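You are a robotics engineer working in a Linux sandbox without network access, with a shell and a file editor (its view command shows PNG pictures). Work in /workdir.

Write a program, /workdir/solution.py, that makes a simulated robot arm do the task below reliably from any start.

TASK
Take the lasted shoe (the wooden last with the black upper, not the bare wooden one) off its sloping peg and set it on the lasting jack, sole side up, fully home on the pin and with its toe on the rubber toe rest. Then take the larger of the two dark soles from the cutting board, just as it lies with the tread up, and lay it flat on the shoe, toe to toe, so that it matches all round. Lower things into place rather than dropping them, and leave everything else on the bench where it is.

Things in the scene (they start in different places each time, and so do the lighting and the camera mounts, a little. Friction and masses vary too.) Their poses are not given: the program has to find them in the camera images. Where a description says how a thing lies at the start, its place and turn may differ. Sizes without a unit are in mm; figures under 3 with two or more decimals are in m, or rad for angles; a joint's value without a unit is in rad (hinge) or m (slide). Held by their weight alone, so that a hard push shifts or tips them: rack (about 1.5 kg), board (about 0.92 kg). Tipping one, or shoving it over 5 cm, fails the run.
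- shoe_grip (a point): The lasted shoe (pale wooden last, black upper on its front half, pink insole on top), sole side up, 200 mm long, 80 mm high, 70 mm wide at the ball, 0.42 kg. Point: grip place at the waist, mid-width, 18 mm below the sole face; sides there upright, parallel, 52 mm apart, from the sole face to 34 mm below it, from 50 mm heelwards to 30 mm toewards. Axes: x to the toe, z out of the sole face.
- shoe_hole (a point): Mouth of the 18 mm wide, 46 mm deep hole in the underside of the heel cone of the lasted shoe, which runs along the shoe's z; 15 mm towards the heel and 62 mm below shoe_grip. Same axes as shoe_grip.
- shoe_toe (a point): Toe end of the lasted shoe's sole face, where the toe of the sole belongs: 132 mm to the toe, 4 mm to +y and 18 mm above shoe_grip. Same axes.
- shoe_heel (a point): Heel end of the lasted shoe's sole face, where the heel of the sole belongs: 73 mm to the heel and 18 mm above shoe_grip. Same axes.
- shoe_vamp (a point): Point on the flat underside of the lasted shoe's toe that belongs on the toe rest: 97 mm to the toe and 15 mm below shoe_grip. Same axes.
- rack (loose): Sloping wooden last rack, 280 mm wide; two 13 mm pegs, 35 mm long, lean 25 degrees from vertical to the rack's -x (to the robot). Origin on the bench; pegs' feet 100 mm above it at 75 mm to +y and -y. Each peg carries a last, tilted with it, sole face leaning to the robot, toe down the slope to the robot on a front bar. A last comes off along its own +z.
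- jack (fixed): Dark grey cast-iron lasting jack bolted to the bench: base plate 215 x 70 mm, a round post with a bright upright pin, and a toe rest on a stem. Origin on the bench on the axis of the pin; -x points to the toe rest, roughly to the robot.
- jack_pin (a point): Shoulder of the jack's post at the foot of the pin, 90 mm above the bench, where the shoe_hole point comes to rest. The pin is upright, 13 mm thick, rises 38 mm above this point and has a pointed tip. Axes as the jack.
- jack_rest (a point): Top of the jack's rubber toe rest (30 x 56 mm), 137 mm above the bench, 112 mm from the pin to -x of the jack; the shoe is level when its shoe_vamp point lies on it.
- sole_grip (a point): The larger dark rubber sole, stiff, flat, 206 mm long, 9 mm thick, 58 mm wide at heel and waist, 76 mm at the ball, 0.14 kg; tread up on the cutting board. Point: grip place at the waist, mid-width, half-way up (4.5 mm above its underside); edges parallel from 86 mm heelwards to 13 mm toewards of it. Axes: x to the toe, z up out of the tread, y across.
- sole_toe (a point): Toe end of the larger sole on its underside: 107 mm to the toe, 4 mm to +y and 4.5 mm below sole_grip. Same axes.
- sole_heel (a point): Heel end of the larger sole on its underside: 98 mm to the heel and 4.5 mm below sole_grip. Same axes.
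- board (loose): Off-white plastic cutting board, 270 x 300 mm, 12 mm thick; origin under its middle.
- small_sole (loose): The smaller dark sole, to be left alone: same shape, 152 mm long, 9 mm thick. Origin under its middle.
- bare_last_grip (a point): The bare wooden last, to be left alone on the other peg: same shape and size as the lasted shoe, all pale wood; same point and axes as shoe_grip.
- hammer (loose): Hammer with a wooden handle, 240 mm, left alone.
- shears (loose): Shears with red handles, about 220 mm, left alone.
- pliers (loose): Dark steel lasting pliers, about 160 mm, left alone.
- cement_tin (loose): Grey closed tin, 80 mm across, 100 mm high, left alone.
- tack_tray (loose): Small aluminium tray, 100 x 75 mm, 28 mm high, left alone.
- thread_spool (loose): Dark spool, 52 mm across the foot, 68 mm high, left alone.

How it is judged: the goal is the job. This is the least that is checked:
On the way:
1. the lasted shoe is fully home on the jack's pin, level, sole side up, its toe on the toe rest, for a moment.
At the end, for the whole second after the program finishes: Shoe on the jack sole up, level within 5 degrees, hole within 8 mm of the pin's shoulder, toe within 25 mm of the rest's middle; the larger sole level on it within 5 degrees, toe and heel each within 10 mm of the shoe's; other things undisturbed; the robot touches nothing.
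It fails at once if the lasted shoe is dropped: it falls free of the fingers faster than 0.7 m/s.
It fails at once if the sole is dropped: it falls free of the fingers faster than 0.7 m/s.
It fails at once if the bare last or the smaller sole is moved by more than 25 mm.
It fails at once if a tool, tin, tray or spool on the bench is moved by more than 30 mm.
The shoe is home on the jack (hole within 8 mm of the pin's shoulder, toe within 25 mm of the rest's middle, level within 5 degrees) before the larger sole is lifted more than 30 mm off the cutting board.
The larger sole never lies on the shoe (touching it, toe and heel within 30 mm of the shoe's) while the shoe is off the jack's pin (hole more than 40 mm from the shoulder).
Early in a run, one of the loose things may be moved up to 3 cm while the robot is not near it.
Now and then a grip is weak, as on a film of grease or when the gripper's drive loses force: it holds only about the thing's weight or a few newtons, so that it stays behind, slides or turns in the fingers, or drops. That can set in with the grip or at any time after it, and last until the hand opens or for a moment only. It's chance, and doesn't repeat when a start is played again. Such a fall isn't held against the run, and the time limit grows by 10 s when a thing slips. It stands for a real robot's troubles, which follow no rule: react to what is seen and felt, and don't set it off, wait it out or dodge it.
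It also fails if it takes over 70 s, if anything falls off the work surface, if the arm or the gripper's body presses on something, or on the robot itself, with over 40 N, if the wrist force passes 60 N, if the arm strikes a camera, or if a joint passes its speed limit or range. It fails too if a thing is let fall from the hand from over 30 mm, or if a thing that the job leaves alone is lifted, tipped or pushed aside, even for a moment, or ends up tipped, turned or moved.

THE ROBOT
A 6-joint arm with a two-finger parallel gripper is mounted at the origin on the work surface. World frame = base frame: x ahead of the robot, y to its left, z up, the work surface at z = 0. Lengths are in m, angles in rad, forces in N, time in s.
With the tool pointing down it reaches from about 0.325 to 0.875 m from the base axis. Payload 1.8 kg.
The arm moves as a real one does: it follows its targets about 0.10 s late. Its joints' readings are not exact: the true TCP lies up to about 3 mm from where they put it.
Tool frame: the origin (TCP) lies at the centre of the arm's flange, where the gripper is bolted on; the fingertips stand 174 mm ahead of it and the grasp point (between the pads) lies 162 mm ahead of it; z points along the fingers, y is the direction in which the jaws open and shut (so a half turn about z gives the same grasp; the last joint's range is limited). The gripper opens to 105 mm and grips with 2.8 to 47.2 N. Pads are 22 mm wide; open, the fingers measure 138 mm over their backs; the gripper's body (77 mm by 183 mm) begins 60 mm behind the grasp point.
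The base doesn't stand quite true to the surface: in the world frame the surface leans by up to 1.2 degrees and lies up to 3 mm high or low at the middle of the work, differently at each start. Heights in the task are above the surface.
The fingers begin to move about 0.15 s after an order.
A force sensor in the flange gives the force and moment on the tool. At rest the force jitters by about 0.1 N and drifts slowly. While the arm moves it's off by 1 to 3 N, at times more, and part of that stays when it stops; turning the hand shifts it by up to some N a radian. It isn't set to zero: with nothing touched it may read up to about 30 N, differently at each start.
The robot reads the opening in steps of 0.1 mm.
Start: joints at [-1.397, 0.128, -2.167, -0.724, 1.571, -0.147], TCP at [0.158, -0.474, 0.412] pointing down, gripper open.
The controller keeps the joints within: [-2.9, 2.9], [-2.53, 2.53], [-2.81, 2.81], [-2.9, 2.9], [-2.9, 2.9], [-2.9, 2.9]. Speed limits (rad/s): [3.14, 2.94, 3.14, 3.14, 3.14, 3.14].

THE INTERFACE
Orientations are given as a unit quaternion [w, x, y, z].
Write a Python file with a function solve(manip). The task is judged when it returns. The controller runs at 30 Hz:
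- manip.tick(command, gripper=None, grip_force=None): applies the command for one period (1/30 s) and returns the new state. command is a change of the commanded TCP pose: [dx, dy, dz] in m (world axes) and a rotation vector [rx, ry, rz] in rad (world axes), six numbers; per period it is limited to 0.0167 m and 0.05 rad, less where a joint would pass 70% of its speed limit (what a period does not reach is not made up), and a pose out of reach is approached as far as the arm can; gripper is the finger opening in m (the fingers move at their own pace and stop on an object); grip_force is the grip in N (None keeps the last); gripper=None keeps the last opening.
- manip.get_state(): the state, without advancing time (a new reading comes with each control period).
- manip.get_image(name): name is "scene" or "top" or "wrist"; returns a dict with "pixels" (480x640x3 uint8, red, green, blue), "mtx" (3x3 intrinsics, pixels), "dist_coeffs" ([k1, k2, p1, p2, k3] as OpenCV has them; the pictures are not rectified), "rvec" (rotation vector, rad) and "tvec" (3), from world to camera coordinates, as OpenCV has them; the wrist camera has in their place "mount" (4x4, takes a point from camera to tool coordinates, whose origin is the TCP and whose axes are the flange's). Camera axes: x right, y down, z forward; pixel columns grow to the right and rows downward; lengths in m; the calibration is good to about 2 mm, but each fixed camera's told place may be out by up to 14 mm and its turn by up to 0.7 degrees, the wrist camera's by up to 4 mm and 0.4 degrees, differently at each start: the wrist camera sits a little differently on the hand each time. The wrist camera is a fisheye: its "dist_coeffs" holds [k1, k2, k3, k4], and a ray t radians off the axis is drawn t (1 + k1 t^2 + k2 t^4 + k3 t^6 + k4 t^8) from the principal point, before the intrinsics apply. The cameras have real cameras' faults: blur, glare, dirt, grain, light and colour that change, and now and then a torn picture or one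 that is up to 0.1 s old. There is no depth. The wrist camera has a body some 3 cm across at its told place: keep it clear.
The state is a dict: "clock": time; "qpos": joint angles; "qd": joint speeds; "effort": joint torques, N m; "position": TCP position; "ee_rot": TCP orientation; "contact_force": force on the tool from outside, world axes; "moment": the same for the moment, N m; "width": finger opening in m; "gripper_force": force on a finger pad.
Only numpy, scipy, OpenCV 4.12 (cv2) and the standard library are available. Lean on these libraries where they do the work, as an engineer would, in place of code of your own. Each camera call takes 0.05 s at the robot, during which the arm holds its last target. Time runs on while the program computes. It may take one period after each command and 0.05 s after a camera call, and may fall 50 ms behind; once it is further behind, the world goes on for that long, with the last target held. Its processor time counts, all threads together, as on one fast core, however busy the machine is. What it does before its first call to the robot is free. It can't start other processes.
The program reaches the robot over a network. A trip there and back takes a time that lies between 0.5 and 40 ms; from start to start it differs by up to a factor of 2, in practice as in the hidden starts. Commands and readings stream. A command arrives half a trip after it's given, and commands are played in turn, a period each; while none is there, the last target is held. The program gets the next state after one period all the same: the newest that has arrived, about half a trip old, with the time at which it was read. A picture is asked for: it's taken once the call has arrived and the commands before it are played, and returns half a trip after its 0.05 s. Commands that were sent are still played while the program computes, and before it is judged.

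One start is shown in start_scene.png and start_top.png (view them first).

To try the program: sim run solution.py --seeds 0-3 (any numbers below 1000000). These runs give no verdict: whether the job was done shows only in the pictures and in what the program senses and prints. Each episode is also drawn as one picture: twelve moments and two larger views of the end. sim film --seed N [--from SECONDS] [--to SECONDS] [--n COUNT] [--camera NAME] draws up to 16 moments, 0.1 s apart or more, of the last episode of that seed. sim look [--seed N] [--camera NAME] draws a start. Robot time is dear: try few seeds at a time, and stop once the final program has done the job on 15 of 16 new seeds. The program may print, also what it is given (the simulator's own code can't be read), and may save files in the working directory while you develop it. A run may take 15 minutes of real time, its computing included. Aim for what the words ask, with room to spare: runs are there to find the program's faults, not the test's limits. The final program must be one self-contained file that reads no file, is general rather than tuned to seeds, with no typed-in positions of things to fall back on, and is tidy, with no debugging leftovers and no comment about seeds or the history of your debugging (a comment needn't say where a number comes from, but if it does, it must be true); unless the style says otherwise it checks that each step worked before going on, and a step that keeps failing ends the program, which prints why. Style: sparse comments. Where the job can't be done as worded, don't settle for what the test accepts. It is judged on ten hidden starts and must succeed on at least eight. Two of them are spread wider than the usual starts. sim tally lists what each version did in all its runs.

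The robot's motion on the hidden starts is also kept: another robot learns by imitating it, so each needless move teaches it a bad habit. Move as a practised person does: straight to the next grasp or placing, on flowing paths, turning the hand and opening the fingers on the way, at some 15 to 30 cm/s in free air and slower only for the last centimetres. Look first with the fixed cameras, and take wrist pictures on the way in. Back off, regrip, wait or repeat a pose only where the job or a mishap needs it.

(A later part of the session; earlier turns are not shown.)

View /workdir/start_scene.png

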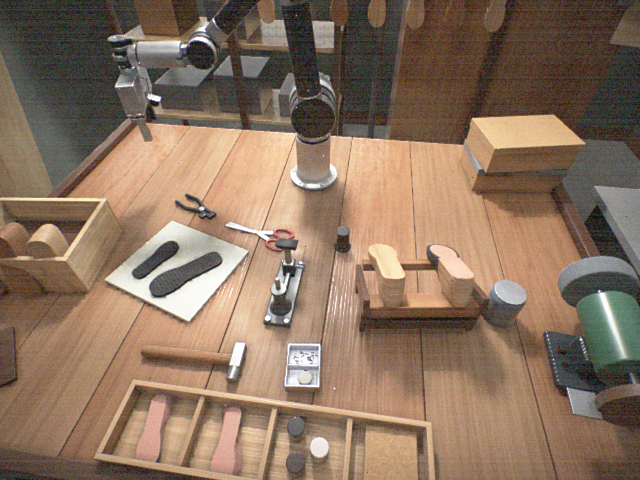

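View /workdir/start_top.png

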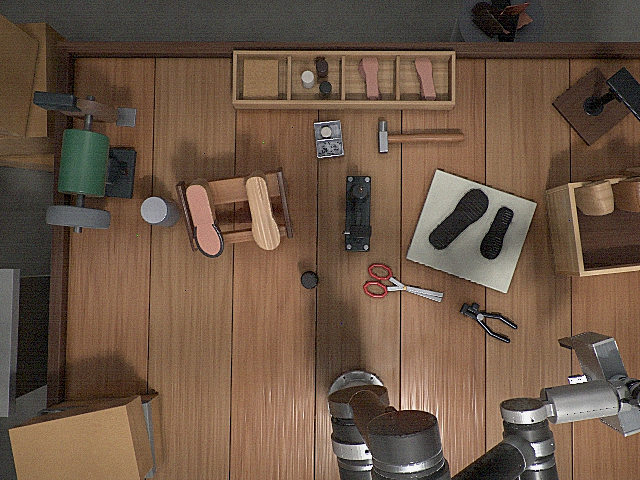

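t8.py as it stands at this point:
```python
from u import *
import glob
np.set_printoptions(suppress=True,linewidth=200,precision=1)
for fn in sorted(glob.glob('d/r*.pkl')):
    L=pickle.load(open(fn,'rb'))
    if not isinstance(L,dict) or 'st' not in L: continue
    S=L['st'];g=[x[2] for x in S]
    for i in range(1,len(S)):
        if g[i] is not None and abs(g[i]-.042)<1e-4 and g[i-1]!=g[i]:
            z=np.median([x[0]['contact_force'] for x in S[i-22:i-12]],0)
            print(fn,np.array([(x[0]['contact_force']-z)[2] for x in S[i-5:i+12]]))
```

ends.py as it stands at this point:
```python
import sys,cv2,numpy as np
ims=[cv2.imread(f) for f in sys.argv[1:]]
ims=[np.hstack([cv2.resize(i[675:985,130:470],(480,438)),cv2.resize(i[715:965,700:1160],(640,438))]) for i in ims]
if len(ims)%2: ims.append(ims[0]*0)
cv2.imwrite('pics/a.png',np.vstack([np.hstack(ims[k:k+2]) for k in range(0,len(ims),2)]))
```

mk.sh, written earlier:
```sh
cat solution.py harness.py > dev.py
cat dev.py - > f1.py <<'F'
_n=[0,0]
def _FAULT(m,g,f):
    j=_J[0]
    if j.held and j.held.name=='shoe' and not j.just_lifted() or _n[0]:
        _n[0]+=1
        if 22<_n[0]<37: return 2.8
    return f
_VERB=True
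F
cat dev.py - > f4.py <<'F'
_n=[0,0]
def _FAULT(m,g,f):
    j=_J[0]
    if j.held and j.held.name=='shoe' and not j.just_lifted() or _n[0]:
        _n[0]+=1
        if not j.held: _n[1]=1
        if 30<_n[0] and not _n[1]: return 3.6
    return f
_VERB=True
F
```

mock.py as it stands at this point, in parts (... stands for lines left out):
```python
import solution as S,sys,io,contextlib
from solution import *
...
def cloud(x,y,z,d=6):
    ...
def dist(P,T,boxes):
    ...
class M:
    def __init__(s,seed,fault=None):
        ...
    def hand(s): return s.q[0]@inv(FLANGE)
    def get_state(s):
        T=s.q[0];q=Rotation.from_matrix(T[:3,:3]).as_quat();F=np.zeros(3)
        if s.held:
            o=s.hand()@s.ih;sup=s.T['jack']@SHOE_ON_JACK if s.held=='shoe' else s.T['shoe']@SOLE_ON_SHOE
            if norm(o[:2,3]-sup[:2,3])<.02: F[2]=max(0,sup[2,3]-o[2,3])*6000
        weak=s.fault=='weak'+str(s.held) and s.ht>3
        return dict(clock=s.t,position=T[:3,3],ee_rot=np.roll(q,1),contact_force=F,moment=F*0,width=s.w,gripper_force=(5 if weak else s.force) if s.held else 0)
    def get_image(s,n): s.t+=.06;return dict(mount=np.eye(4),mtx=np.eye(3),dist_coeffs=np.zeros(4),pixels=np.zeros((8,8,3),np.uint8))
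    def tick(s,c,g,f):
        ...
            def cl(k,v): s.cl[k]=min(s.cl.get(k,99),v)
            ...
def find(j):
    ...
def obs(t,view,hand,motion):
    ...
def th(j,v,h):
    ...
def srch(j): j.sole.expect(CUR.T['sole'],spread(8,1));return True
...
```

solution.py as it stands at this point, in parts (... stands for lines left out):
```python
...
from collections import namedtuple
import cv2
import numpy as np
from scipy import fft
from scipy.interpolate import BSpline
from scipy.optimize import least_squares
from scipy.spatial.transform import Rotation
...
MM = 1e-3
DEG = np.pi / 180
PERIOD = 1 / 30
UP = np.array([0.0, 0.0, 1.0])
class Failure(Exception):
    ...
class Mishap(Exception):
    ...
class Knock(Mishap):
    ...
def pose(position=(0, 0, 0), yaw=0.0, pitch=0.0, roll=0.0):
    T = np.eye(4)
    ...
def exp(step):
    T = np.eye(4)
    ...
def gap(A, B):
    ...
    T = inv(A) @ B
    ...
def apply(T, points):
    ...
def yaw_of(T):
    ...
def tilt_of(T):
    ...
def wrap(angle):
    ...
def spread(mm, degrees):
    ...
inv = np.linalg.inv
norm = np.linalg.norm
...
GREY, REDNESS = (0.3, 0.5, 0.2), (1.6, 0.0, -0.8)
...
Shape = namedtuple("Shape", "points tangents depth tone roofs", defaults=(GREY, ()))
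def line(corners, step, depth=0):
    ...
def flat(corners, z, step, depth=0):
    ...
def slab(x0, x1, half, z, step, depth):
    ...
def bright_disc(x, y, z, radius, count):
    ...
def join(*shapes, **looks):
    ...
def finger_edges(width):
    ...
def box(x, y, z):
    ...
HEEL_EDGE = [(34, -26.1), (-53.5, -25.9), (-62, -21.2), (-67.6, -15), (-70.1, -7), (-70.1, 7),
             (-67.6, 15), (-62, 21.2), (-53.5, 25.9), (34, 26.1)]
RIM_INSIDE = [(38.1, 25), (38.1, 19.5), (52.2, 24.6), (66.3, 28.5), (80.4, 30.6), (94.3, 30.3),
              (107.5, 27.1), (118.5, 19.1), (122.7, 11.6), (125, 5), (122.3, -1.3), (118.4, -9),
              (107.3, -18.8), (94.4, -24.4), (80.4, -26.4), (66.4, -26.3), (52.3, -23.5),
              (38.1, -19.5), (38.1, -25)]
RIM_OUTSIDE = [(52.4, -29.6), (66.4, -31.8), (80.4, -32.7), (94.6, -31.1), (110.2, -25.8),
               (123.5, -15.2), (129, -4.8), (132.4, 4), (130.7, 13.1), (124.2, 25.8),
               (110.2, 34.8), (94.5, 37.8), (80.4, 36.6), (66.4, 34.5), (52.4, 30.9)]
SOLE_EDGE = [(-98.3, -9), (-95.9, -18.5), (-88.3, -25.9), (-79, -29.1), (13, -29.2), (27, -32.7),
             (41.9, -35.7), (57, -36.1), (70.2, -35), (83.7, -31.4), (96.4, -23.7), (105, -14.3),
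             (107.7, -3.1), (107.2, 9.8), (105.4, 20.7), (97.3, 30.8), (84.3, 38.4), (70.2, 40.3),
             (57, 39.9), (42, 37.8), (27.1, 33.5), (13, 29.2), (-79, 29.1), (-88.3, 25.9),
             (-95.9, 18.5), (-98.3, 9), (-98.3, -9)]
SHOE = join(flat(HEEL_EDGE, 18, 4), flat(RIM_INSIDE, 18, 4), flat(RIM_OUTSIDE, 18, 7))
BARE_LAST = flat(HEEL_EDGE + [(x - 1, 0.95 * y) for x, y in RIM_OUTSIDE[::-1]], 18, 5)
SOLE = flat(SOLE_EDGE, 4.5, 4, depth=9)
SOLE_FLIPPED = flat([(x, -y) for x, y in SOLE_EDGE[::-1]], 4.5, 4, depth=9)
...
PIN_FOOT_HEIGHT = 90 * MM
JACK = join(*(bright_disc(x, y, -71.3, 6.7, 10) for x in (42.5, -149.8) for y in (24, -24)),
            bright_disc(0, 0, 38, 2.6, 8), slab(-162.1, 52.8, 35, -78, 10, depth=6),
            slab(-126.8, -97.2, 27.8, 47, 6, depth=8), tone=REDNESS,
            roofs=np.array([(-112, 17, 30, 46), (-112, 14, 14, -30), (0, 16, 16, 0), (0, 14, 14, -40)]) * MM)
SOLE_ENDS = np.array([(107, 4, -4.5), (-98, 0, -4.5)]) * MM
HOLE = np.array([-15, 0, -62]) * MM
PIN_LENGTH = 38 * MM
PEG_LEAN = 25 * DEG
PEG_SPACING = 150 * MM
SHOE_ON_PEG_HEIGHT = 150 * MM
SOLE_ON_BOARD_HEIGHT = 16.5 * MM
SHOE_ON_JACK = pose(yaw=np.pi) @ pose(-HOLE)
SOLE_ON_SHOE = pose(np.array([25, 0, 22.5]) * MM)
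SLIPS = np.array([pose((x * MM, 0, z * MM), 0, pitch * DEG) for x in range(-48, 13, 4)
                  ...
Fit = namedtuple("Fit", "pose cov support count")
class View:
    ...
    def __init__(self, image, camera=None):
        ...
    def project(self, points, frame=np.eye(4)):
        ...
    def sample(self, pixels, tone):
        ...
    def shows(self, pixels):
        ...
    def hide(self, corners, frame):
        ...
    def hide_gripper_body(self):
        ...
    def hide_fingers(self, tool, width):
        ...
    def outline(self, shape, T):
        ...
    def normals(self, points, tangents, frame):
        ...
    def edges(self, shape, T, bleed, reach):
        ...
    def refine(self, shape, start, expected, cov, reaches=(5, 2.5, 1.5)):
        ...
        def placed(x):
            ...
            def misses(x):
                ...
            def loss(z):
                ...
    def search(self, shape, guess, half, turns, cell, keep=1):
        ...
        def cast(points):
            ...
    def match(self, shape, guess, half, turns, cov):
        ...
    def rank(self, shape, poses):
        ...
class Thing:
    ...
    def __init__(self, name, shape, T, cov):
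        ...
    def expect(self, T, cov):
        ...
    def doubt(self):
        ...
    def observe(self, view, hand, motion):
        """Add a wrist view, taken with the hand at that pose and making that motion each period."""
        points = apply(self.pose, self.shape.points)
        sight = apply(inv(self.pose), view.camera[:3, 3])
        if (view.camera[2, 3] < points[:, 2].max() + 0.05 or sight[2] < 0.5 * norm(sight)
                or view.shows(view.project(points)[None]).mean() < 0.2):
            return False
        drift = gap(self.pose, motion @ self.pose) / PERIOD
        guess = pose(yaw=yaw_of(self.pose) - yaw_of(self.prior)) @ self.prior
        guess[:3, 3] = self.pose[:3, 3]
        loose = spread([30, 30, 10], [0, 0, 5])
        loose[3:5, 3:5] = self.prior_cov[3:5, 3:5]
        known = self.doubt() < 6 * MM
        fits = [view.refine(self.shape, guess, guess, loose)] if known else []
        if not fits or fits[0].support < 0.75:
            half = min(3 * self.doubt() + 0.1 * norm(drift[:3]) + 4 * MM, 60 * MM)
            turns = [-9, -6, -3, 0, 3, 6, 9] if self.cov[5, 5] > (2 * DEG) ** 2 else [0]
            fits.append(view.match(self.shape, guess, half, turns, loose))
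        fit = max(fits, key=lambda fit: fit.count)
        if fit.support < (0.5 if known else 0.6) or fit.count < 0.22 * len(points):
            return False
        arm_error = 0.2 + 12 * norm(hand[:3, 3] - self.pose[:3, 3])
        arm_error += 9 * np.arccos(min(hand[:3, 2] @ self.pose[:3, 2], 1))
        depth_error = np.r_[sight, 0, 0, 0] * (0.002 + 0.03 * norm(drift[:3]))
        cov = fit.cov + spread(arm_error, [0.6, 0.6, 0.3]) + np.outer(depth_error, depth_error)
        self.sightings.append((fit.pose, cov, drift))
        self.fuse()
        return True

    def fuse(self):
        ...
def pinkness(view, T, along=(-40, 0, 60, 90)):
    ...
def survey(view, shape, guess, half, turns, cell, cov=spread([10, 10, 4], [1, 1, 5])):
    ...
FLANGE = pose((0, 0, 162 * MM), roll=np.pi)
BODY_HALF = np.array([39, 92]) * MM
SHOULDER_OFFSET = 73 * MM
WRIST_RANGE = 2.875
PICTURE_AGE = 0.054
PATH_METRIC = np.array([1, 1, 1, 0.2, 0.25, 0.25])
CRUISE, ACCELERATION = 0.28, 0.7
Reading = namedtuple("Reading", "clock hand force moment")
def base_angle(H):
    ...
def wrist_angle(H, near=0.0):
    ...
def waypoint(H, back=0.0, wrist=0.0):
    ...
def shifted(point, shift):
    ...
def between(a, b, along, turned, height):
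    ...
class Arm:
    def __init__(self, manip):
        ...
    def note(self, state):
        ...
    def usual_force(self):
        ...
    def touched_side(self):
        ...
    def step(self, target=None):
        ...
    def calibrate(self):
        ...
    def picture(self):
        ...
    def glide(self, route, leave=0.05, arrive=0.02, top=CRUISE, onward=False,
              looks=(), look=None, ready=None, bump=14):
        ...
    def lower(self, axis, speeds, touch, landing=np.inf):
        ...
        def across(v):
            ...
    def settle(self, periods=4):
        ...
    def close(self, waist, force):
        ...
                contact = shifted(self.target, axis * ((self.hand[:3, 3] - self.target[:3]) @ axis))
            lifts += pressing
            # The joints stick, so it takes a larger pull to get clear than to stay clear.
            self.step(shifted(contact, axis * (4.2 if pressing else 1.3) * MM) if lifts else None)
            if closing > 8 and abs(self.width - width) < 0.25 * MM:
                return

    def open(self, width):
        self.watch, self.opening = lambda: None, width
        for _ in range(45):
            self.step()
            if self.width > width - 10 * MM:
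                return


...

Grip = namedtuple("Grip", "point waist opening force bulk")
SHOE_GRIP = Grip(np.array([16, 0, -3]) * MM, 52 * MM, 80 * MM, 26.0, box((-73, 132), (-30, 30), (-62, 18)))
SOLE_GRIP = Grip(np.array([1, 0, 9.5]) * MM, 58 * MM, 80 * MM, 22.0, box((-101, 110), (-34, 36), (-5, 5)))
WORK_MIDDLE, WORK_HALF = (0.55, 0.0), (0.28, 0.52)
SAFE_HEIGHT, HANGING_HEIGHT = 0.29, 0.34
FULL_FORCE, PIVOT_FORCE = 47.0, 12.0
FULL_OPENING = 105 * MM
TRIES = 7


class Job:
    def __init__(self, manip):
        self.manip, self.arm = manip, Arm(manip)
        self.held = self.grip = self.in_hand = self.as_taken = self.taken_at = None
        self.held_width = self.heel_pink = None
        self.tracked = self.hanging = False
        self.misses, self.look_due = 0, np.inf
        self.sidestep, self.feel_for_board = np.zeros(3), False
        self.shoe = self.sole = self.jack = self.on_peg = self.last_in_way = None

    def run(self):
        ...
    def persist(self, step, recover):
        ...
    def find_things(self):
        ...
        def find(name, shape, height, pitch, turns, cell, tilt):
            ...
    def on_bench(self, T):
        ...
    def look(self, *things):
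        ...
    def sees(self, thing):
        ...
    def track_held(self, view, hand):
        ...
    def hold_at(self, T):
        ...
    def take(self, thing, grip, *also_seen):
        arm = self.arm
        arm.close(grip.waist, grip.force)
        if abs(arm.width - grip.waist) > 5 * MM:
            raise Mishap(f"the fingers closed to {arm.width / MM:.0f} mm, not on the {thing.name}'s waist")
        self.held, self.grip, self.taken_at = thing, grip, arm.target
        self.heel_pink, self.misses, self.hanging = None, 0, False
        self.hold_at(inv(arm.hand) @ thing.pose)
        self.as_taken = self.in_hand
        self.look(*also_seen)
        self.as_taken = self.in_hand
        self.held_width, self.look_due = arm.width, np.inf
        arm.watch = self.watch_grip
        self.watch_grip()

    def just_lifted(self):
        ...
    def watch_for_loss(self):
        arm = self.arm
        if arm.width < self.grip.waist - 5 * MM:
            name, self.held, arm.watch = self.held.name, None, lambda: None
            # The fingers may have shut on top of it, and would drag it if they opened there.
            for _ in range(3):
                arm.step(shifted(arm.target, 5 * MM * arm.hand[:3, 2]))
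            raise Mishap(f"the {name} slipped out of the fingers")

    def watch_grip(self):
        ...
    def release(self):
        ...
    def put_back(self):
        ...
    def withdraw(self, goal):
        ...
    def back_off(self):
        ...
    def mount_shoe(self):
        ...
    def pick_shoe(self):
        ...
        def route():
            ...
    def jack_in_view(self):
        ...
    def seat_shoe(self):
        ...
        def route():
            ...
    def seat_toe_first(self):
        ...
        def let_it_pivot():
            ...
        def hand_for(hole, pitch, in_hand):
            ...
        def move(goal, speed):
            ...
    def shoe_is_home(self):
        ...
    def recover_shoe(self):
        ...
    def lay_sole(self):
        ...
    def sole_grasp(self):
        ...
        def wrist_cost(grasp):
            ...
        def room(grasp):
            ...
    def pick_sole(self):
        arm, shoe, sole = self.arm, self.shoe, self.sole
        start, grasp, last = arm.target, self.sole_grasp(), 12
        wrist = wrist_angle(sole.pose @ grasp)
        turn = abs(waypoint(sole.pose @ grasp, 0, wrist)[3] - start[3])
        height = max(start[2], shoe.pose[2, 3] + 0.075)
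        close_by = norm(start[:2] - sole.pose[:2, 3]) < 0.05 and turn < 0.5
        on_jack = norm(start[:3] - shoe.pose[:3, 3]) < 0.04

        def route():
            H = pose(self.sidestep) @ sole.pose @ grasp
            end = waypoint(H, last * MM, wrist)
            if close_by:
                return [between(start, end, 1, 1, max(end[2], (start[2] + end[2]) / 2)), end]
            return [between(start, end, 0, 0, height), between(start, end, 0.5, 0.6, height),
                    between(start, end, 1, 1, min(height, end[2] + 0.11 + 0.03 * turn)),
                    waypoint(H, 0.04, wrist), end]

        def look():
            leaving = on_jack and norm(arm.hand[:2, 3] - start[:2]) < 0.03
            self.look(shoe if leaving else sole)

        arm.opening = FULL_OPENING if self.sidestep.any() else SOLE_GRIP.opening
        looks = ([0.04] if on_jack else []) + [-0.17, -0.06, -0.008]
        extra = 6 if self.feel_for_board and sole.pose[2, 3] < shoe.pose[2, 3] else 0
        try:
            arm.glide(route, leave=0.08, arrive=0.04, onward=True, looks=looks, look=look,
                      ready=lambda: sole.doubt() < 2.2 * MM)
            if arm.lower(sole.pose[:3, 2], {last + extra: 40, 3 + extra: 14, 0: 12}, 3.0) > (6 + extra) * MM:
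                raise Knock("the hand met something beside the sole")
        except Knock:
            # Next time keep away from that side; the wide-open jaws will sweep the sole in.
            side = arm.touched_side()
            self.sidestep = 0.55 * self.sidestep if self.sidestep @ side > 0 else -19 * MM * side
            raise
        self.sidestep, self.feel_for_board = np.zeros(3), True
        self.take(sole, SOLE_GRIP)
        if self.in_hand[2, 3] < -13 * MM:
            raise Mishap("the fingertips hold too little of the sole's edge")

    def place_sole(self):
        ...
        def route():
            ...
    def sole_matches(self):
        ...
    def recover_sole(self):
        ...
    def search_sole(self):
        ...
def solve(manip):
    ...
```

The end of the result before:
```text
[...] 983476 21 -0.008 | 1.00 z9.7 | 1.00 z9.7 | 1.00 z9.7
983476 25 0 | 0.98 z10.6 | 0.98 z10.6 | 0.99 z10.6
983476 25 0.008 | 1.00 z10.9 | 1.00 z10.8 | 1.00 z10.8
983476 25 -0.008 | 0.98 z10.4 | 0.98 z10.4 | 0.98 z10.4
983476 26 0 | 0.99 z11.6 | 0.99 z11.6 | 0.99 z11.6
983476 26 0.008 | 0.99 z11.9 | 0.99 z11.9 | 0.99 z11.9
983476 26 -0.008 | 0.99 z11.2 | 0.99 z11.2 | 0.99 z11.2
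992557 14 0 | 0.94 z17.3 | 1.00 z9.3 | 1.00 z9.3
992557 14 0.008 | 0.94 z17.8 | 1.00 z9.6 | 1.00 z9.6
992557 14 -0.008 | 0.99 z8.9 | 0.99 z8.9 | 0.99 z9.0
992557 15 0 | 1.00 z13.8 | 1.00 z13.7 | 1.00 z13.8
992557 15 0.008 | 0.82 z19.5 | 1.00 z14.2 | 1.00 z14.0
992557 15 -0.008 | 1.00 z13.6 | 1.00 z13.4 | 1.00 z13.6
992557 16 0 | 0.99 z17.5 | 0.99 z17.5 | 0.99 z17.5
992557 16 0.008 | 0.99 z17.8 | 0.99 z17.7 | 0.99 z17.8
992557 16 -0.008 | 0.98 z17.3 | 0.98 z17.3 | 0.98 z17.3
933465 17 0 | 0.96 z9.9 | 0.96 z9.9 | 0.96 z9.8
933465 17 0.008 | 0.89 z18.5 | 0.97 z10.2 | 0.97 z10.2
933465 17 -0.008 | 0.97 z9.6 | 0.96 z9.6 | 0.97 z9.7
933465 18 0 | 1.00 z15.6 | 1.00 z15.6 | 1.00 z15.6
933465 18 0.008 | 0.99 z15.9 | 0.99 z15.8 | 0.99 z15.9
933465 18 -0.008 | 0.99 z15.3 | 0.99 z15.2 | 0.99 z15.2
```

```bash
cd /workdir && python3 - <<'E'
s=open('solution.py').read()
def rep(a,b):
    global s
    assert s.count(a)==1,a
    s=s.replace(a,b)
rep("""        fit = max(fits, key=lambda fit: fit.count)
        if fit.support < (0.5 if known""","""        fit = max(fits, key=lambda fit: fit.count)
        if self.shape is SOLE:
            # The faint rim of its shadow can hold a fit off the sole's true edge.
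            wide = view.refine(SOLE, fit.pose, guess, loose, (12, 6, 3, 1.5))
            fit = wide if wide.count > 0.97 * fit.count else fit
        if fit.support < (0.5 if known""")
rep("""            # The fingers may have shut on top of it, and would drag it if they opened there.
            for _ in range(3):
                arm.step(shifted(arm.target, 5 * MM * arm.hand[:3, 2]))
""","""            arm.lift_clear()
""")
rep("""        if abs(arm.width - grip.waist) > 5 * MM:
""","""        if abs(arm.width - grip.waist) > 5 * MM:
            if arm.width < grip.waist:
                arm.lift_clear()
""")
rep("""    def open(self, width):
""",'''    def lift_clear(self):
        """Fingers that have shut on top of a thing would drag it if they opened there."""
        for _ in range(3):
            self.step(shifted(self.target, 5 * MM * self.hand[:3, 2]))

    def open(self, width):
''')
open('solution.py','w').write(s)
E
sh mk.sh; for f in "" dropsole; do OMP_NUM_THREADS=1 python3 mock.py 2 3 $f; done; echo "_VERB=True" >> dev.py; sim run dev.py --seeds 509,311 2>&1 | cut -c1-200 | grep -v " jack \|shoe ok\|drawn" | grep -A12 "seed\|Shoe:" | grep -v "held s0.[0-9]* n[45]"; sim tally | tail -2
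```

```text
2 far 18.9s [ 0.  0. -1. -0. -0. -0.] q6 2.41 step 0.015 0.045 {} []
2 far 25.3s [ 0. -0. -1.  0. -0.  0.] q6 2.41 step 0.015 0.045 {'sole-shoe': 14} ['15.3 s: the sole slipped out of the fingers']
seed 509: ran (22.4 s, 0.25 s of it while the program computed)
  peaks (forces smoothed over 0.04 s; joint_speed as a share of its limit): {'wrist_N': 6.56, 'joint_speed': 0.52}
  printed:
      5.22 lower left 0.0 Fmax [0.5 0.6 0.5] took 0.5 at [558.4 279.6 144.4] from [552.4 279.8 156.7]
      10.15 lower left 8.3 Fmax [1.  2.8 5.8] took 1.6 at [582.4 -95.8 149.5] from [581.9 -95.5 196.5]
    Shoe: hole 2.3 mm beside and -2.1 mm above the pin's foot, tilt 0.5 deg, turn -0.1 deg
      13.21 #14 sole ok s0.93 n116 [ 497.8 -265.9   21.4   -9.6    0.3    0. ] -> [ 497.6 -265.8   20.5   -9.6    0.3   -0. ] d3.5 16ms
      13.67 #15 sole ok s0.90 n113 [ 499.3 -265.7   19.7   -9.5    0.3    0. ] -> [ 498.8 -265.7   20.2   -9.5    0.3   -0. ] d2.6 12ms
      14.09 #16 sole ok s0.94 n91 [ 502.8 -267.    10.8   -9.6    0.4   -0. ] -> [ 501.8 -266.6   18.5   -9.5    0.4   -0. ] d2.7 15ms
      14.32 #17 sole ok s0.92 n84 [ 501.9 -266.3    6.7   -9.6    0.3   -0. ] -> [ 502.5 -266.8   12.7   -9.6    0.3   -0. ] d1.7 12ms
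      15.18 lower left 0.0 Fmax [0.7 0.4 0.7] took 0.7 at [ 503.5 -266.4   24.4] from [ 503.3 -266.9   35.6]
      15.61 #18 held s0.81 n67 [   0.4    0.   -11.6 -180.    -0.8    0. ] 7ms err [0.2 1.1 0.2]
      15.94 #19 held s0.84 n70 [  0.4   0.  -11.5 180.   -0.5   0. ] 6ms err [ 1.9 -0.6 -6.3]
      18.93 #20 held s0.83 n69 [  0.4   0.  -11.7 179.8  -0.3   0. ] 4ms err [-3.3 -7.5 10.6]
      20.00 lower left 5.8 Fmax [3.2 1.5 7.5] took 0.8 at [575.3 -94.5 183.4] from [574.8 -94.7 195.7]
      21.10 #21 sole ok s0.97 n104 [575.8 -94.7 170.7 172.3  -0.7   0. ] -> [575.8 -94.7 171.  172.3  -0.5   0. ] d1.6 15ms
    Sole: toe 1.4 mm and heel 1.1 mm from the shoe's, tilt 0.2 deg
    log 172469 inway True q6 [ -9.2 154.5]
seed 311: ran (21.67 s, 0.62 s of it while the program computed)
  peaks (forces smoothed over 0.04 s; joint_speed as a share of its limit): {'wrist_N': 6.85, 'joint_speed': 0.48}
  printed:
      3.70 #6 shoe NO s0.51 n25 [ 496.   414.5  149.3 -166.9   25.    -0.5] -> [ 468.   425.3  150.  -174.9   25.     0. ] d18.0 11ms
      6.15 lower left 0.0 Fmax [0.9 0.8 0.9] took 0.5 at [442.9 414.9 137.6] from [437.1 414.1 150.2]
      11.40 lower left 5.5 Fmax [3.  1.1 8.7] took 1.8 at [647.4  71.2 149.1] from [646.4  71.2 198.7]
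    Shoe: hole 0.8 mm beside and -1.5 mm above the pin's foot, tilt 0.0 deg, turn -0.4 deg
      13.42 #17 sole ok s0.96 n74 [ 546.8 -325.4   15.  -172.4    0.3    0.1] -> [ 547.4 -324.4   16.4 -172.4    0.3    0.1] d5.5 11ms
      13.88 #18 sole ok s0.98 n123 [ 553.3 -311.3   21.9 -172.4    0.2    0.1] -> [ 552.7 -311.3   21.5 -172.5    0.3    0.1] d2.8 23ms
      14.31 #19 sole ok s0.98 n95 [ 553.1 -311.1   20.6 -172.2    0.2    0.1] -> [ 553.  -311.2   21.  -172.4    0.3    0.1] d1.7 22ms
      15.04 lower left 0.5 Fmax [3.9 4.1 5.7] took 0.6 at [ 551.3 -310.4   31.1] from [ 551.8 -311.4   42.7]
      15.61 #20 held s0.81 n67 [   1.6    0.   -10.2 -179.9   -0.2    0. ] 4ms err [ 0.3  0.7 -0.6]
      15.93 #21 held s0.80 n66 [   1.6    0.    -9.8 -179.8   -0.4    0. ] 7ms err [ 2.2 -1.7 -5.1]
      18.03 #22 held s0.73 n61 [   1.7    0.    -9.9 -179.8   -0.1    0. ] 3ms err [-2.2 -5.1  6.7]
      19.23 lower left 4.0 Fmax [3.5 0.5 7.8] took 0.9 at [635.5  70.4 185.6] from [634.8  70.5 199.7]
      20.32 #23 sole ok s0.96 n105 [ 637.4   70.9  176.1 -175.6    0.5    0.1] -> [ 637.4   70.8  176.  -175.6    0.5    0.1] d1.6 12ms
    Sole: toe 1.0 mm and heel 1.1 mm from the shoe's, tilt 0.2 deg
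    log 933465 inway True q6 [-44.9  37.8]
2 run
version 29, dev.py: 2 runs, on seeds 311,509; peak wrist force 7 N, highest fall 1 mm, largest shift of a thing to be left alone 1 mm
The program as it stands hasn't run.
```

```bash
cd /workdir && python3 - <<'E'
s=open('solution.py').read()
def rep(a,b):
    global s
    assert s.count(a)==1,a
    s=s.replace(a,b)
rep("""        self.sidestep, self.feel_for_board = np.zeros(3), False
""","""        self.sidestep = np.zeros(3)
""")
rep("""        extra = 6 if self.feel_for_board and sole.pose[2, 3] < shoe.pose[2, 3] else 0
""","""        # The edge is too thin to trust the camera for its height, so the fingertips feel for the board.
        extra = 7 if sole.pose[2, 3] < shoe.pose[2, 3] else 0
""")
rep("""            if arm.lower(sole.pose[:3, 2], {last + extra: 40, 3 + extra: 14, 0: 12}, 3.0) > (6 + extra) * MM:
""","""            left = arm.lower(sole.pose[:3, 2], {last + extra: 40, 5 + extra: 13, 0: 12}, 2.5)
            if left > (6 + extra) * MM:
""")
rep("""        self.sidestep, self.feel_for_board = np.zeros(3), True
""","""        self.sidestep = np.zeros(3)
        if extra:
            sole.pose = sole.pose @ pose((left - extra * MM + FINGERTIP_GAP) * UP)
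""")
rep("FULL_OPENING = 105 * MM\n","FULL_OPENING, FINGERTIP_GAP = 105 * MM, 2 * MM\n")
open('solution.py','w').write(s)
m=open('mock.py').read()
m=m.replace("        weak=s.fault","        if not s.held and s.T['sole'][2,3]<.05: F[2]=max(0,s.T['sole'][2,3]+.0075-s.hand()[2,3])*6000\n        weak=s.fault")
open('mock.py','w').write(m)
E
sh mk.sh; for f in "" weaksole dropsole; do OMP_NUM_THREADS=1 python3 mock.py 1 3 $f; done; echo "_VERB=True" >> dev.py; sim run dev.py --seeds 509,200,16 2>&1 | cut -c1-200 | grep -v " jack \|shoe ok\|drawn" | grep -A12 "seed\|Shoe:" | grep -v "held s0.[0-9]* n[345]"; sim tally | tail -2; python3 t8.py | grep "172469\|802757\|567893"
```

```text
1 near 26.2s [ 0.  0. -1. -0.  0.  0.] q6 2.88 step 0.015 0.048 {} ['19.3 s: the sole does not match the shoe']
2 far 19.3s [ 0.  0. -1. -0. -0. -0.] q6 2.41 step 0.015 0.045 {} []
1 near 29.5s [ 0.  0. -1. -0.  0.  0.] q6 2.88 step 0.015 0.048 {} ['13.4 s: the grip on the sole is too weak', '22.6 s: the sole does not match the shoe']
2 far 22.6s [ 0.  0. -1.  0. -0.  0.] q6 2.41 step 0.015 0.045 {} ['14.2 s: the grip on the sole is too weak']
1 near 26.0s [ 0.  0. -1. -0.  0. -0.] q6 1.96 step 0.015 0.046 {} ['14.9 s: the sole slipped out of the fingers']
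2 far 25.7s [ 0. -0. -1. -0. -0.  0.] q6 2.41 step 0.015 0.045 {'sole-shoe': 12} ['15.7 s: the sole slipped out of the fingers']
seed 509: ran (26.85 s, 0.36 s of it while the program computed)
  peaks (forces smoothed over 0.04 s; joint_speed as a share of its limit): {'wrist_N': 11.47, 'joint_speed': 0.53}
  printed:
      5.20 lower left 0.0 Fmax [0.8 0.7 0.8] took 0.5 at [558.3 279.5 144.7] from [552.4 279.7 157. ]
      6.06 #8 held s0.91 n60 [  12.5    0.   -11.4 -179.9   -1.     0. ] 75ms err [ 5.1 -0.7 -4.2]
    6.2 s: the grip on the shoe is too weak
    6.4 s: the shoe slipped out of the fingers
      8.97 lower left 0.0 Fmax [0.6 0.5 0.7] took 0.5 at [559.  278.  142.8] from [553.3 278.3 155.5]
--
    Shoe: hole 2.3 mm beside and -2.9 mm above the pin's foot, tilt 0.0 deg, turn -0.0 deg
      17.10 #19 sole ok s0.94 n117 [ 497.8 -265.9   20.9   -9.5    0.3   -0. ] -> [ 497.6 -265.8   20.2   -9.5    0.3   -0. ] d3.5 16ms
      17.56 #20 sole ok s0.86 n107 [ 499.2 -265.6   20.    -9.6    0.3   -0. ] -> [ 498.7 -265.7   20.1   -9.6    0.3   -0. ] d2.6 16ms
      18.02 #21 sole ok s0.93 n90 [ 502.8 -267.     9.9   -9.6    0.4   -0. ] -> [ 502.1 -266.7   17.9   -9.5    0.3   -0. ] d2.7 12ms
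      18.22 #22 sole ok s0.92 n82 [ 502.8 -267.    10.9   -9.6    0.3   -0. ] -> [ 502.5 -266.8   12.7   -9.6    0.3   -0. ] d1.6 12ms
      19.55 lower left 3.5 Fmax [ 3.   2.4 11.6] took 1.2 at [ 503.6 -266.8   19.9] from [ 503.3 -266.9   35.5]
      20.07 #23 held s0.81 n66 [  0.5   0.   -9.5 180.   -0.8   0. ] 6ms err [ 0.2  0.4 -0.3]
      20.41 #24 held s0.83 n68 [   0.7    0.    -9.1 -179.8    0.7    0. ] 4ms err [ 1.2 -0.8 -4.8]
      23.40 #25 held s0.83 n69 [   0.7    0.    -9.7 -180.     1.7    0. ] 7ms err [-4.7 -5.7  9.7]
      24.40 lower left 6.9 Fmax [3.9 1.8 7.5] took 0.7 at [575.3 -95.6 181.9] from [574.3 -95.5 193.1]
      25.50 #26 sole ok s0.98 n106 [575.7 -95.9 171.1 172.2  -0.6   0.1] -> [575.7 -95.9 171.5 172.2  -0.5   0.1] d1.7 15ms
    Sole: toe 2.0 mm and heel 1.9 mm from the shoe's, tilt 0.1 deg
    log 172469 inway True q6 [ -9.5 154.5]
seed 200: ran (18.64 s, 0.23 s of it while the program computed)
  peaks (forces smoothed over 0.04 s; joint_speed as a share of its limit): {'wrist_N': 9.53, 'joint_speed': 0.68}
  printed:
      4.68 lower left 0.0 Fmax [0.5 0.7 1.1] took 0.5 at [515.4 129.5 142.2] from [509.1 129.1 154.6]
      8.86 lower left 6.8 Fmax [3.4 2.2 6.8] took 1.7 at [516.8 -72.7 151.7] from [515.7 -72.6 200.2]
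    Shoe: hole 1.1 mm beside and -1.2 mm above the pin's foot, tilt 0.1 deg, turn -0.5 deg
      10.74 #13 sole ok s0.99 n91 [ 498.2 -389.9   12.7 -147.7    0.4    0.3] -> [ 498.1 -390.2   13.5 -147.7    0.4    0.3] d4.2 15ms
      11.20 #14 sole ok s0.98 n122 [ 499.9 -389.2   12.4 -147.9    0.3    0.3] -> [ 499.5 -389.3   13.  -147.8    0.4    0.3] d2.7 11ms
      11.63 #15 sole ok s0.98 n88 [ 499.8 -388.2   18.3 -147.9    0.4    0.3] -> [ 499.6 -388.3   17.2 -147.8    0.4    0.3] d1.8 14ms
      12.40 lower left 9.7 Fmax [3.3 2.8 8.2] took 0.6 at [ 498.5 -389.4   27.8] from [ 498.6 -389.2   37.3]
      12.93 #16 held s0.80 n65 [   1.9    0.    -6.9 -179.9   -0.5    0. ] 7ms err [-0.  -0.5 -0.8]
      13.25 #17 held s0.79 n65 [   1.9    0.    -7.1 -179.9   -0.4    0. ] 7ms err [-0.8 -0.2 -7.6]
      15.15 #18 held s0.80 n66 [   1.9    0.    -7.6 -179.9   -0.1    0. ] 4ms err [ 0.  -3.  10.6]
      16.25 lower left 4.2 Fmax [3.5 0.6 9. ] took 0.8 at [506.5 -74.  185.2] from [505.6 -74.3 199. ]
      17.34 #19 sole ok s0.96 n103 [ 508.7  -73.5  176.5 -169.7    0.7    0.2] -> [ 508.7  -73.5  176.8 -169.7    0.8    0.2] d1.5 15ms
    Sole: toe 1.3 mm and heel 1.3 mm from the shoe's, tilt 0.4 deg
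    log 802757 inway False q6 [-77.    1.6]
seed 16: ran (20.39 s, 0.24 s of it while the program computed)
  peaks (forces smoothed over 0.04 s; joint_speed as a share of its limit): {'wrist_N': 8.2, 'joint_speed': 0.53}
  printed:
      5.29 lower left 0.0 Fmax [0.8 0.8 1. ] took 0.5 at [458.3 310.3 142.2] from [452.5 308.5 154.8]
      9.78 lower left 9.2 Fmax [1.2 2.3 7.2] took 1.6 at [572.4  17.9 158. ] from [571.6  17.9 204. ]
      10.13 #11 shoe NO s0.48 n31 [ 591.5   26.8  159.9 -143.9    0.4    0.1] -> [ 584.    26.3  157.9 -144.     0.2    0.2] d3.0 19ms
    Shoe: hole 4.3 mm beside and -1.9 mm above the pin's foot, tilt 0.6 deg, turn -0.0 deg
      12.32 #13 sole ok s0.90 n94 [ 579.1 -298.4   19.2 -174.2    0.     0.1] -> [ 578.7 -299.2   18.2 -174.2    0.     0.1] d4.2 15ms
      12.75 #14 sole ok s0.86 n107 [ 580.2 -299.8   24.2 -173.8   -0.1    0.1] -> [ 579.7 -299.5   21.6 -174.    -0.     0.1] d2.7 15ms
      13.22 #15 sole ok s0.91 n85 [ 579.1 -299.    16.1 -174.    -0.1    0.1] -> [ 579.3 -299.3   19.  -174.    -0.     0.1] d2.0 15ms
      13.98 lower left 7.8 Fmax [5.  4.9 8.3] took 0.6 at [ 577.5 -298.1   30.1] from [ 578.5 -299.4   41.4]
      14.57 #16 held s0.74 n60 [   2.6    0.    -8.9 -179.8   -0.5    0. ] 3ms err [ 0.   0.9 -0.7]
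      14.90 #17 held s0.79 n63 [   2.6    0.    -8.7 -179.7   -0.7    0. ] 7ms err [ 2.4 -1.4 -5.1]
      16.79 #18 held s0.84 n67 [   2.2    0.    -8.4 -179.8   -0.4    0. ] 3ms err [ 1.8 -7.4 13.1]
      17.99 lower left 3.9 Fmax [4.5 1.5 9.5] took 0.9 at [565.9  12.8 186. ] from [565.4  12.7 200.2]
      19.09 #19 sole ok s0.97 n101 [ 567.9   14.   176.7 -144.    -0.6    0.2] -> [ 567.9   14.   177.  -144.    -0.4    0.2] d1.6 15ms
    Sole: toe 0.8 mm and heel 0.7 mm from the shoe's, tilt 0.4 deg
    log 567893 inway False q6 [-47.8   7.5]
3 run
version 30, dev.py: 3 runs, on seeds 16,200,509; peak wrist force 12 N, highest fall 2 mm, largest shift of a thing to be left alone 2 mm
The program as it stands hasn't run.
d/r172469.pkl [ 4.7 11.2 12.3 10.2 -0.9  0.  -0.3 -0.6 -0.5 -0.7  0.  -0.9 -0.9 -0.8  0.   0.2 -2.1]
d/r567893.pkl [ 3.5  3.4  3.2  3.3 -0.2 -0.4  0.4 -0.5  0.  -0.7  0.  -0.8 -0.5 -1.9 -0.1 -0.  -0.3]
d/r802757.pkl [ 6.4  8.4  8.5  8.   1.2  0.3  0.8  0.2  0.6  0.1  0.4  0.5  0.   0.   1.2 -0.5 -1.6]
```

```bash
cd /workdir && awk 'length>113{print FNR": "length}' solution.py; sim run solution.py --seeds 600-605 2>&1 | cut -c1-200 | grep -v "drawn\|printed"; python3 ends.py pics/film_*_60[0-5].png; sim tally | tail -1
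```

View /workdir/pics/a.png

```text
seed 600: ran (23.92 s, 0.2 s of it while the program computed)
  peaks (forces smoothed over 0.04 s; joint_speed as a share of its limit): {'wrist_N': 5.29, 'joint_speed': 0.59}
    Shoe: hole 0.6 mm beside and 0.1 mm above the pin's foot, tilt 0.3 deg, turn -0.6 deg
    Sole: toe 1.2 mm and heel 1.2 mm from the shoe's, tilt 0.1 deg
    Done: the shoe is home on the jack and the sole lies on it.
seed 601: ran (18.14 s, 0.31 s of it while the program computed)
  peaks (forces smoothed over 0.04 s; joint_speed as a share of its limit): {'wrist_N': 8.75, 'joint_speed': 0.53}
    Shoe: hole 4.0 mm beside and -0.6 mm above the pin's foot, tilt 0.3 deg, turn -0.0 deg
    Sole: toe 1.3 mm and heel 1.1 mm from the shoe's, tilt 0.3 deg
    Done: the shoe is home on the jack and the sole lies on it.
seed 602: ran (20.22 s, 0.23 s of it while the program computed)
  peaks (forces smoothed over 0.04 s; joint_speed as a share of its limit): {'wrist_N': 14.49, 'joint_speed': 0.63}
    Shoe: hole 3.8 mm beside and -1.7 mm above the pin's foot, tilt 1.1 deg, turn 0.0 deg
    Sole: toe 1.3 mm and heel 1.3 mm from the shoe's, tilt 0.0 deg
    Done: the shoe is home on the jack and the sole lies on it.
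seed 603: ran (38.4 s, 0.77 s of it while the program computed)
  peaks (forces smoothed over 0.04 s; joint_speed as a share of its limit): {'wrist_N': 11.12, 'joint_speed': 0.44}
    Shoe: hole 6.7 mm beside and 6.1 mm above the pin's foot, tilt 4.5 deg, turn 0.5 deg
    11.3 s: the shoe is not home on the jack
    Shoe: hole 8.3 mm beside and 7.3 mm above the pin's foot, tilt 5.5 deg, turn 0.4 deg
    16.1 s: the shoe does not go down on the pin
    19.9 s: the grip on the shoe is too weak
    Shoe: hole 7.5 mm beside and 10.5 mm above the pin's foot, tilt 6.0 deg, turn 1.1 deg
    Shoe: hole 1.3 mm beside and -0.6 mm above the pin's foot, tilt 0.2 deg, turn -0.5 deg
    Sole: toe 0.5 mm and heel 0.5 mm from the shoe's, tilt 0.1 deg
    Done: the shoe is home on the jack and the sole lies on it.
seed 604: ran (20.42 s, 0.2 s of it while the program computed)
  peaks (forces smoothed over 0.04 s; joint_speed as a share of its limit): {'wrist_N': 11.08, 'joint_speed': 0.61}
    Shoe: hole 2.3 mm beside and -1.9 mm above the pin's foot, tilt 0.5 deg, turn -0.1 deg
    Sole: toe 1.3 mm and heel 1.1 mm from the shoe's, tilt 0.2 deg
    Done: the shoe is home on the jack and the sole lies on it.
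seed 605: ran (20.15 s, 0.28 s of it while the program computed)
  peaks (forces smoothed over 0.04 s; joint_speed as a share of its limit): {'wrist_N': 13.27, 'joint_speed': 0.52}
    Shoe: hole 1.2 mm beside and -0.5 mm above the pin's foot, tilt 0.3 deg, turn -0.1 deg
    Sole: toe 0.8 mm and heel 1.1 mm from the shoe's, tilt 0.2 deg
    Done: the shoe is home on the jack and the sole lies on it.
6 run
version 31, solution.py as it stands: 6 runs, on seeds 600-605; peak wrist force 14 N, highest fall 3 mm, largest shift of a thing to be left alone 1 mm
```

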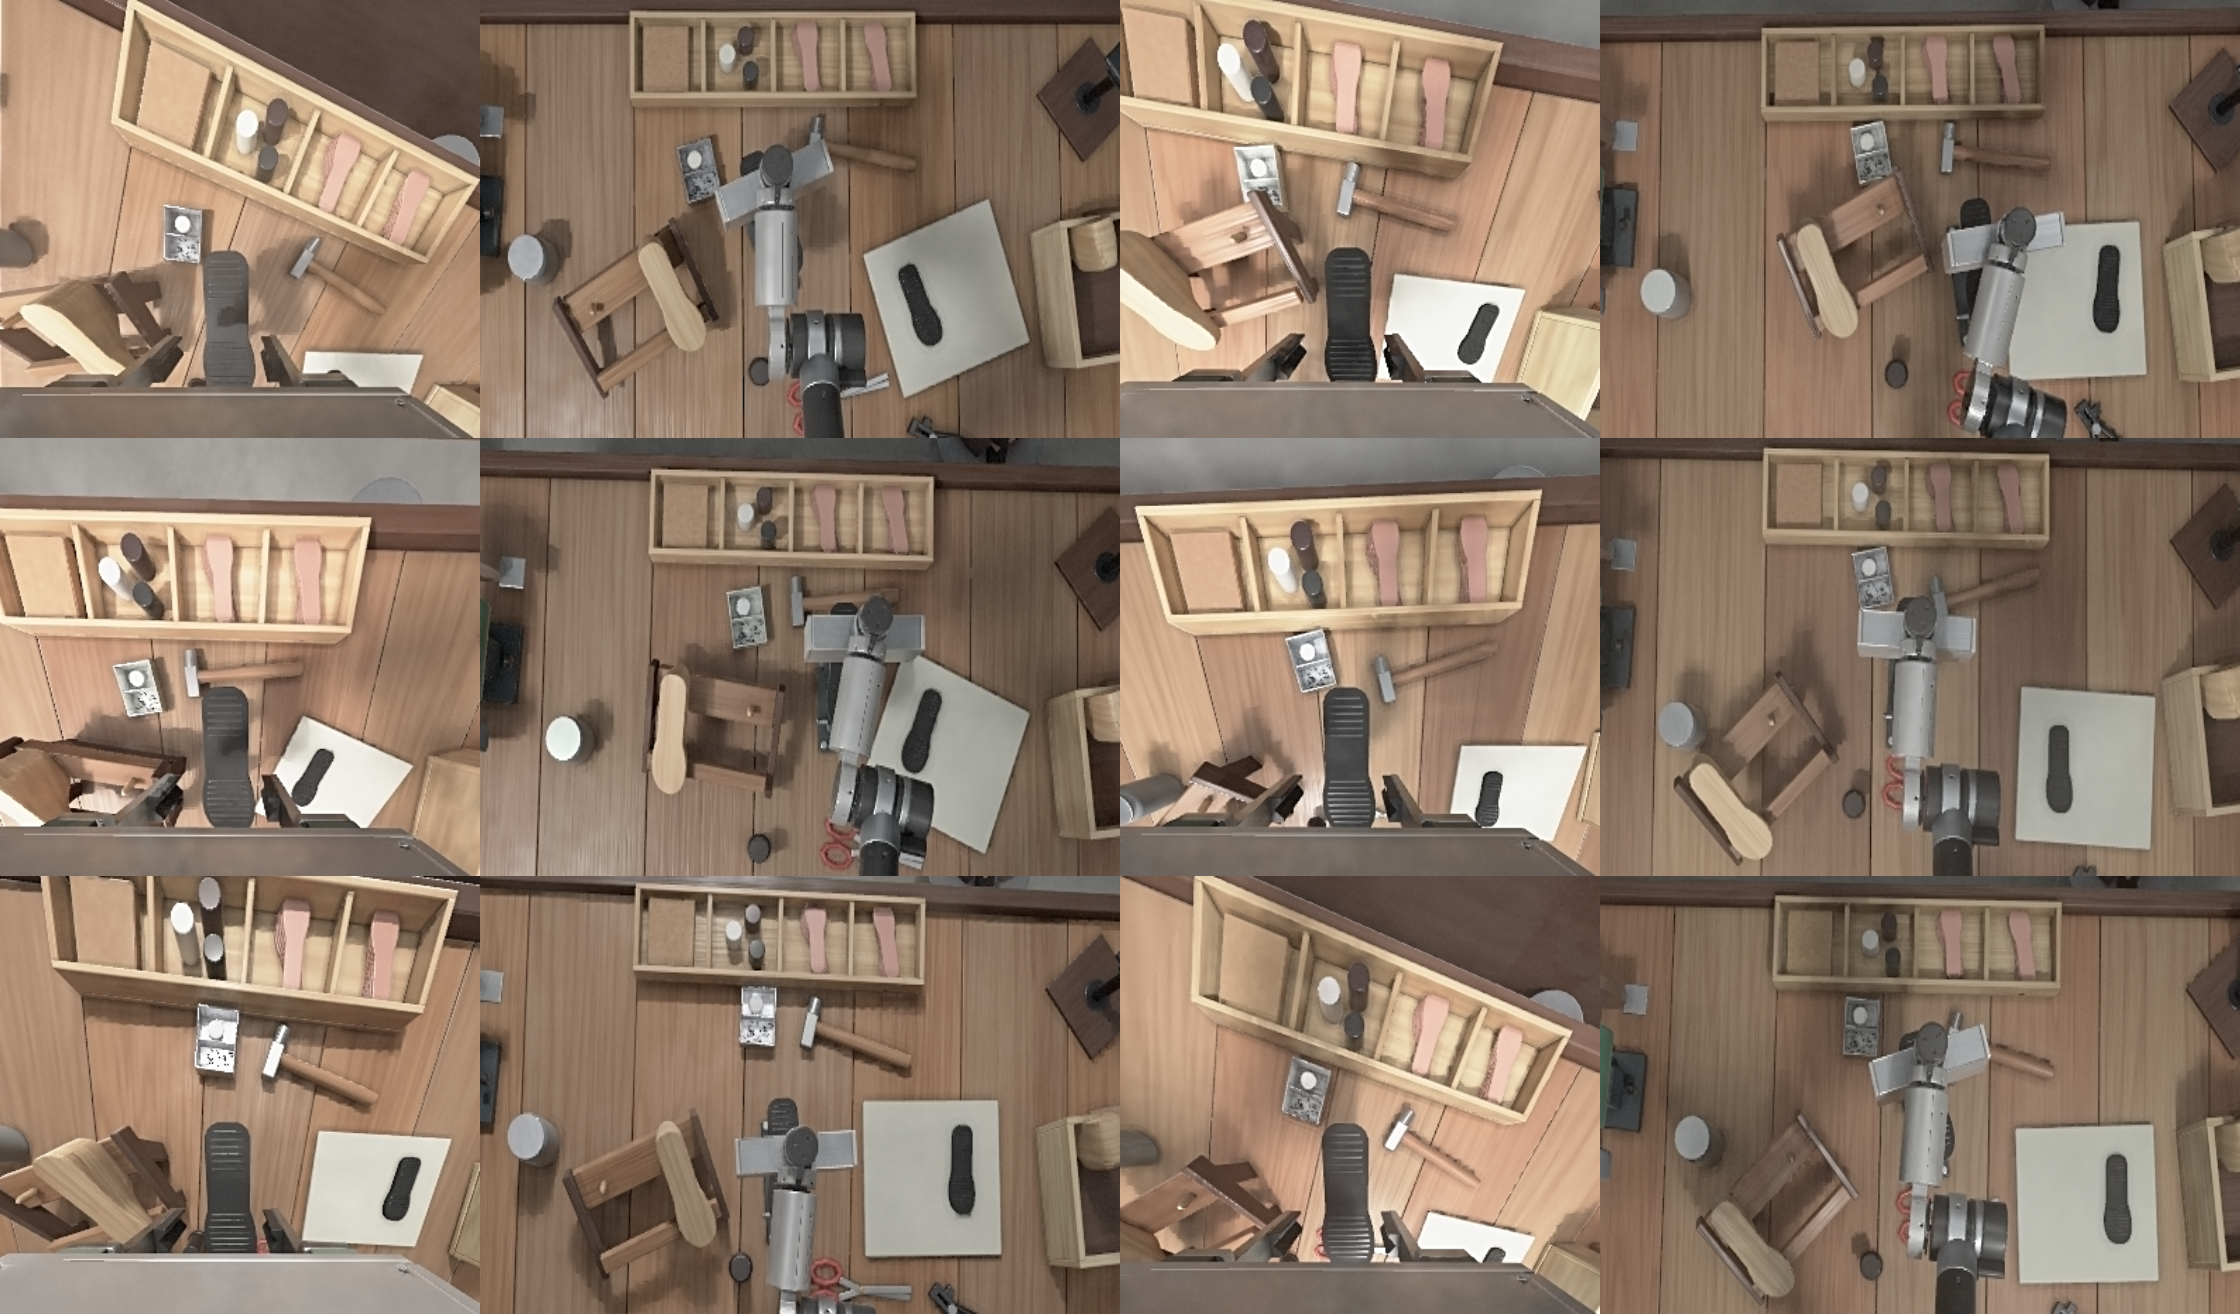

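```bash
cd /workdir && sim run dev.py --seeds 603 2>&1 | cut -c1-200 | tee o1 | head -60
```

```text
seed 603: ran (21.35 s, 0.3 s of it while the program computed)
  peaks (forces smoothed over 0.04 s; joint_speed as a share of its limit): {'wrist_N': 22.18, 'joint_speed': 0.45}
  printed:
      2.91 #3 shoe NO s0.58 n82 [ 482.7  288.5  159.2 -139.2   24.9    0.1] -> [ 478.7  319.9  150.  -139.5   25.     0. ] d18.0 8ms
      2.91 #3 jack ok s0.67 n74 [633.   44.9 118.   -2.8   0.3   0.1] -> [632.5  48.3 118.9  -2.7   0.2   0. ] d6.9 12ms
      3.58 #4 shoe ok s0.86 n101 [ 480.6  302.6  152.2 -139.    24.8    0.2] -> [ 480.7  304.7  150.3 -139.    24.9    0.2] d4.9 8ms
      3.58 #4 jack ok s0.62 n58 [629.7  50.5 119.9  -2.3   0.2   0.3] -> [631.3  49.3 119.2  -2.5   0.2   0.2] d5.3 12ms
      4.07 #5 shoe ok s0.93 n131 [ 479.5  299.8  152.5 -139.4   25.5   -0.2] -> [ 480.   301.4  151.2 -139.2   25.2    0.1] d3.1 7ms
      4.07 #5 jack ok s0.67 n45 [628.6  46.7 115.6  -2.4   0.4  -0.1] -> [630.6  48.6 118.6  -2.5   0.2   0.1] d4.6 16ms
      4.46 #6 shoe ok s0.95 n99 [ 478.6  300.1  152.5 -140.    25.3   -0.3] -> [ 479.1  300.3  151.9 -139.6   25.3   -0.1] d2.2 3ms
      4.46 #6 jack ok s0.70 n39 [626.4  47.4 117.4  -2.1  -0.1   0.3] -> [629.8  48.6 118.3  -2.4   0.2   0.2] d4.0 12ms
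      5.36 lower left 0.0 Fmax [0.9 0.8 0.8] took 0.5 at [468.8 291.6 143.2] from [464.2 287.6 155.9]
      5.82 #7 held s0.85 n51 [  15.6    0.     1.9 -179.8   -0.4    0. ] 4ms err [0.1 0.1 0.3]
      5.82 #7 jack NO s0.76 n29 [626.7  48.3 116.9  -2.6   0.    0.1] -> [629.8  48.6 118.3  -2.4   0.2   0.2] d4.0 8ms
      6.22 #8 held s0.85 n51 [  15.6    0.     1.8 -179.6   -0.3    0. ] 4ms err [ 1.7  4.2 -3.6]
      6.22 #8 jack NO s0.72 n28 [625.9  48.7 118.   -2.6   0.    0.1] -> [629.8  48.6 118.3  -2.4   0.2   0.2] d4.0 11ms
      7.41 #9 held s0.65 n40 [ 15.6   0.    1.6 179.8  -0.8   0. ] 6ms err [-12.9  17.3   4.7]
      7.41 #9 jack ok s0.76 n76 [630.2  48.5 114.4  -2.3  -0.1   0.4] -> [630.1  48.6 116.9  -2.4   0.1   0.2] d3.2 7ms
      7.97 #10 held s0.62 n39 [ 15.4   0.    1.3 179.6   0.2   0. ] 8ms err [-3.9  5.9  6.4]
      10.10 lower left 5.2 Fmax [ 8.9  1.  24. ] took 1.9 at [600.9  49.4 145.8] from [599.9  49.5 195.7]
      10.47 #11 shoe ok s0.40 n21 [617.9  62.3 145.3 177.4   0.6  -0.2] -> [617.1  48.8 145.1 177.5   1.   -0.2] d2.0 12ms
    Shoe: hole 3.1 mm beside and -3.5 mm above the pin's foot, tilt 1.1 deg, turn -0.1 deg
      10.87 #12 shoe ok s0.38 n28 [621.5  50.5 148.3 177.5  -0.1  -0.2] -> [616.5  49.2 145.9 177.5  -0.1  -0.2] d1.7 16ms
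      12.43 #13 sole ok s0.99 n100 [ 451.5 -428.     7.1  158.4   -0.1   -0.2] -> [ 452.8 -424.8   10.4  158.5   -0.2   -0.2] d5.6 20ms
      12.88 #14 sole ok s0.85 n106 [ 452.8 -429.4    7.5  158.8   -0.3   -0.1] -> [ 452.5 -428.8    8.2  158.6   -0.2   -0.1] d2.7 12ms
      13.35 #15 sole ok s1.00 n93 [ 453.  -429.1    4.5  158.8   -0.3   -0.2] -> [ 452.8 -429.1    6.2  158.7   -0.2   -0.1] d1.7 31ms
      14.62 lower left 4.0 Fmax [ 5.2  4.4 12.8] took 1.1 at [ 452.4 -429.2   13.5] from [ 451.8 -428.7   28.4]
      15.15 #16 held s0.79 n64 [   1.2    0.    -9.  -179.9   -0.7    0. ] 6ms err [ 0.8 -1.9  0.4]
      15.47 #17 held s0.84 n68 [   1.3    0.    -8.8 -179.8   -0.8    0. ] 11ms err [-0.8 -1.4 -7. ]
      17.93 #18 held s0.79 n64 [   1.3    0.    -8.8 -179.8   -0.9    0. ] 7ms err [-4.1 -9.4  6.7]
      18.90 lower left 6.9 Fmax [3.2 0.6 5.9] took 0.7 at [591.1  50.3 181.1] from [590.2  50.2 192.2]
      20.00 #19 sole ok s0.88 n93 [593.   50.  170.8 177.4  -0.8  -0.2] -> [592.9  50.  171.3 177.4  -0.6  -0.2] d1.6 20ms
    Sole: toe 2.2 mm and heel 1.7 mm from the shoe's, tilt 0.4 deg
    Done: the shoe is home on the jack and the sole lies on it.
    log 082545 inway False q6 [-29.    2.7]
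seed 603 drawn, picture: /workdir/pics/film_118_603.png
1 run
```

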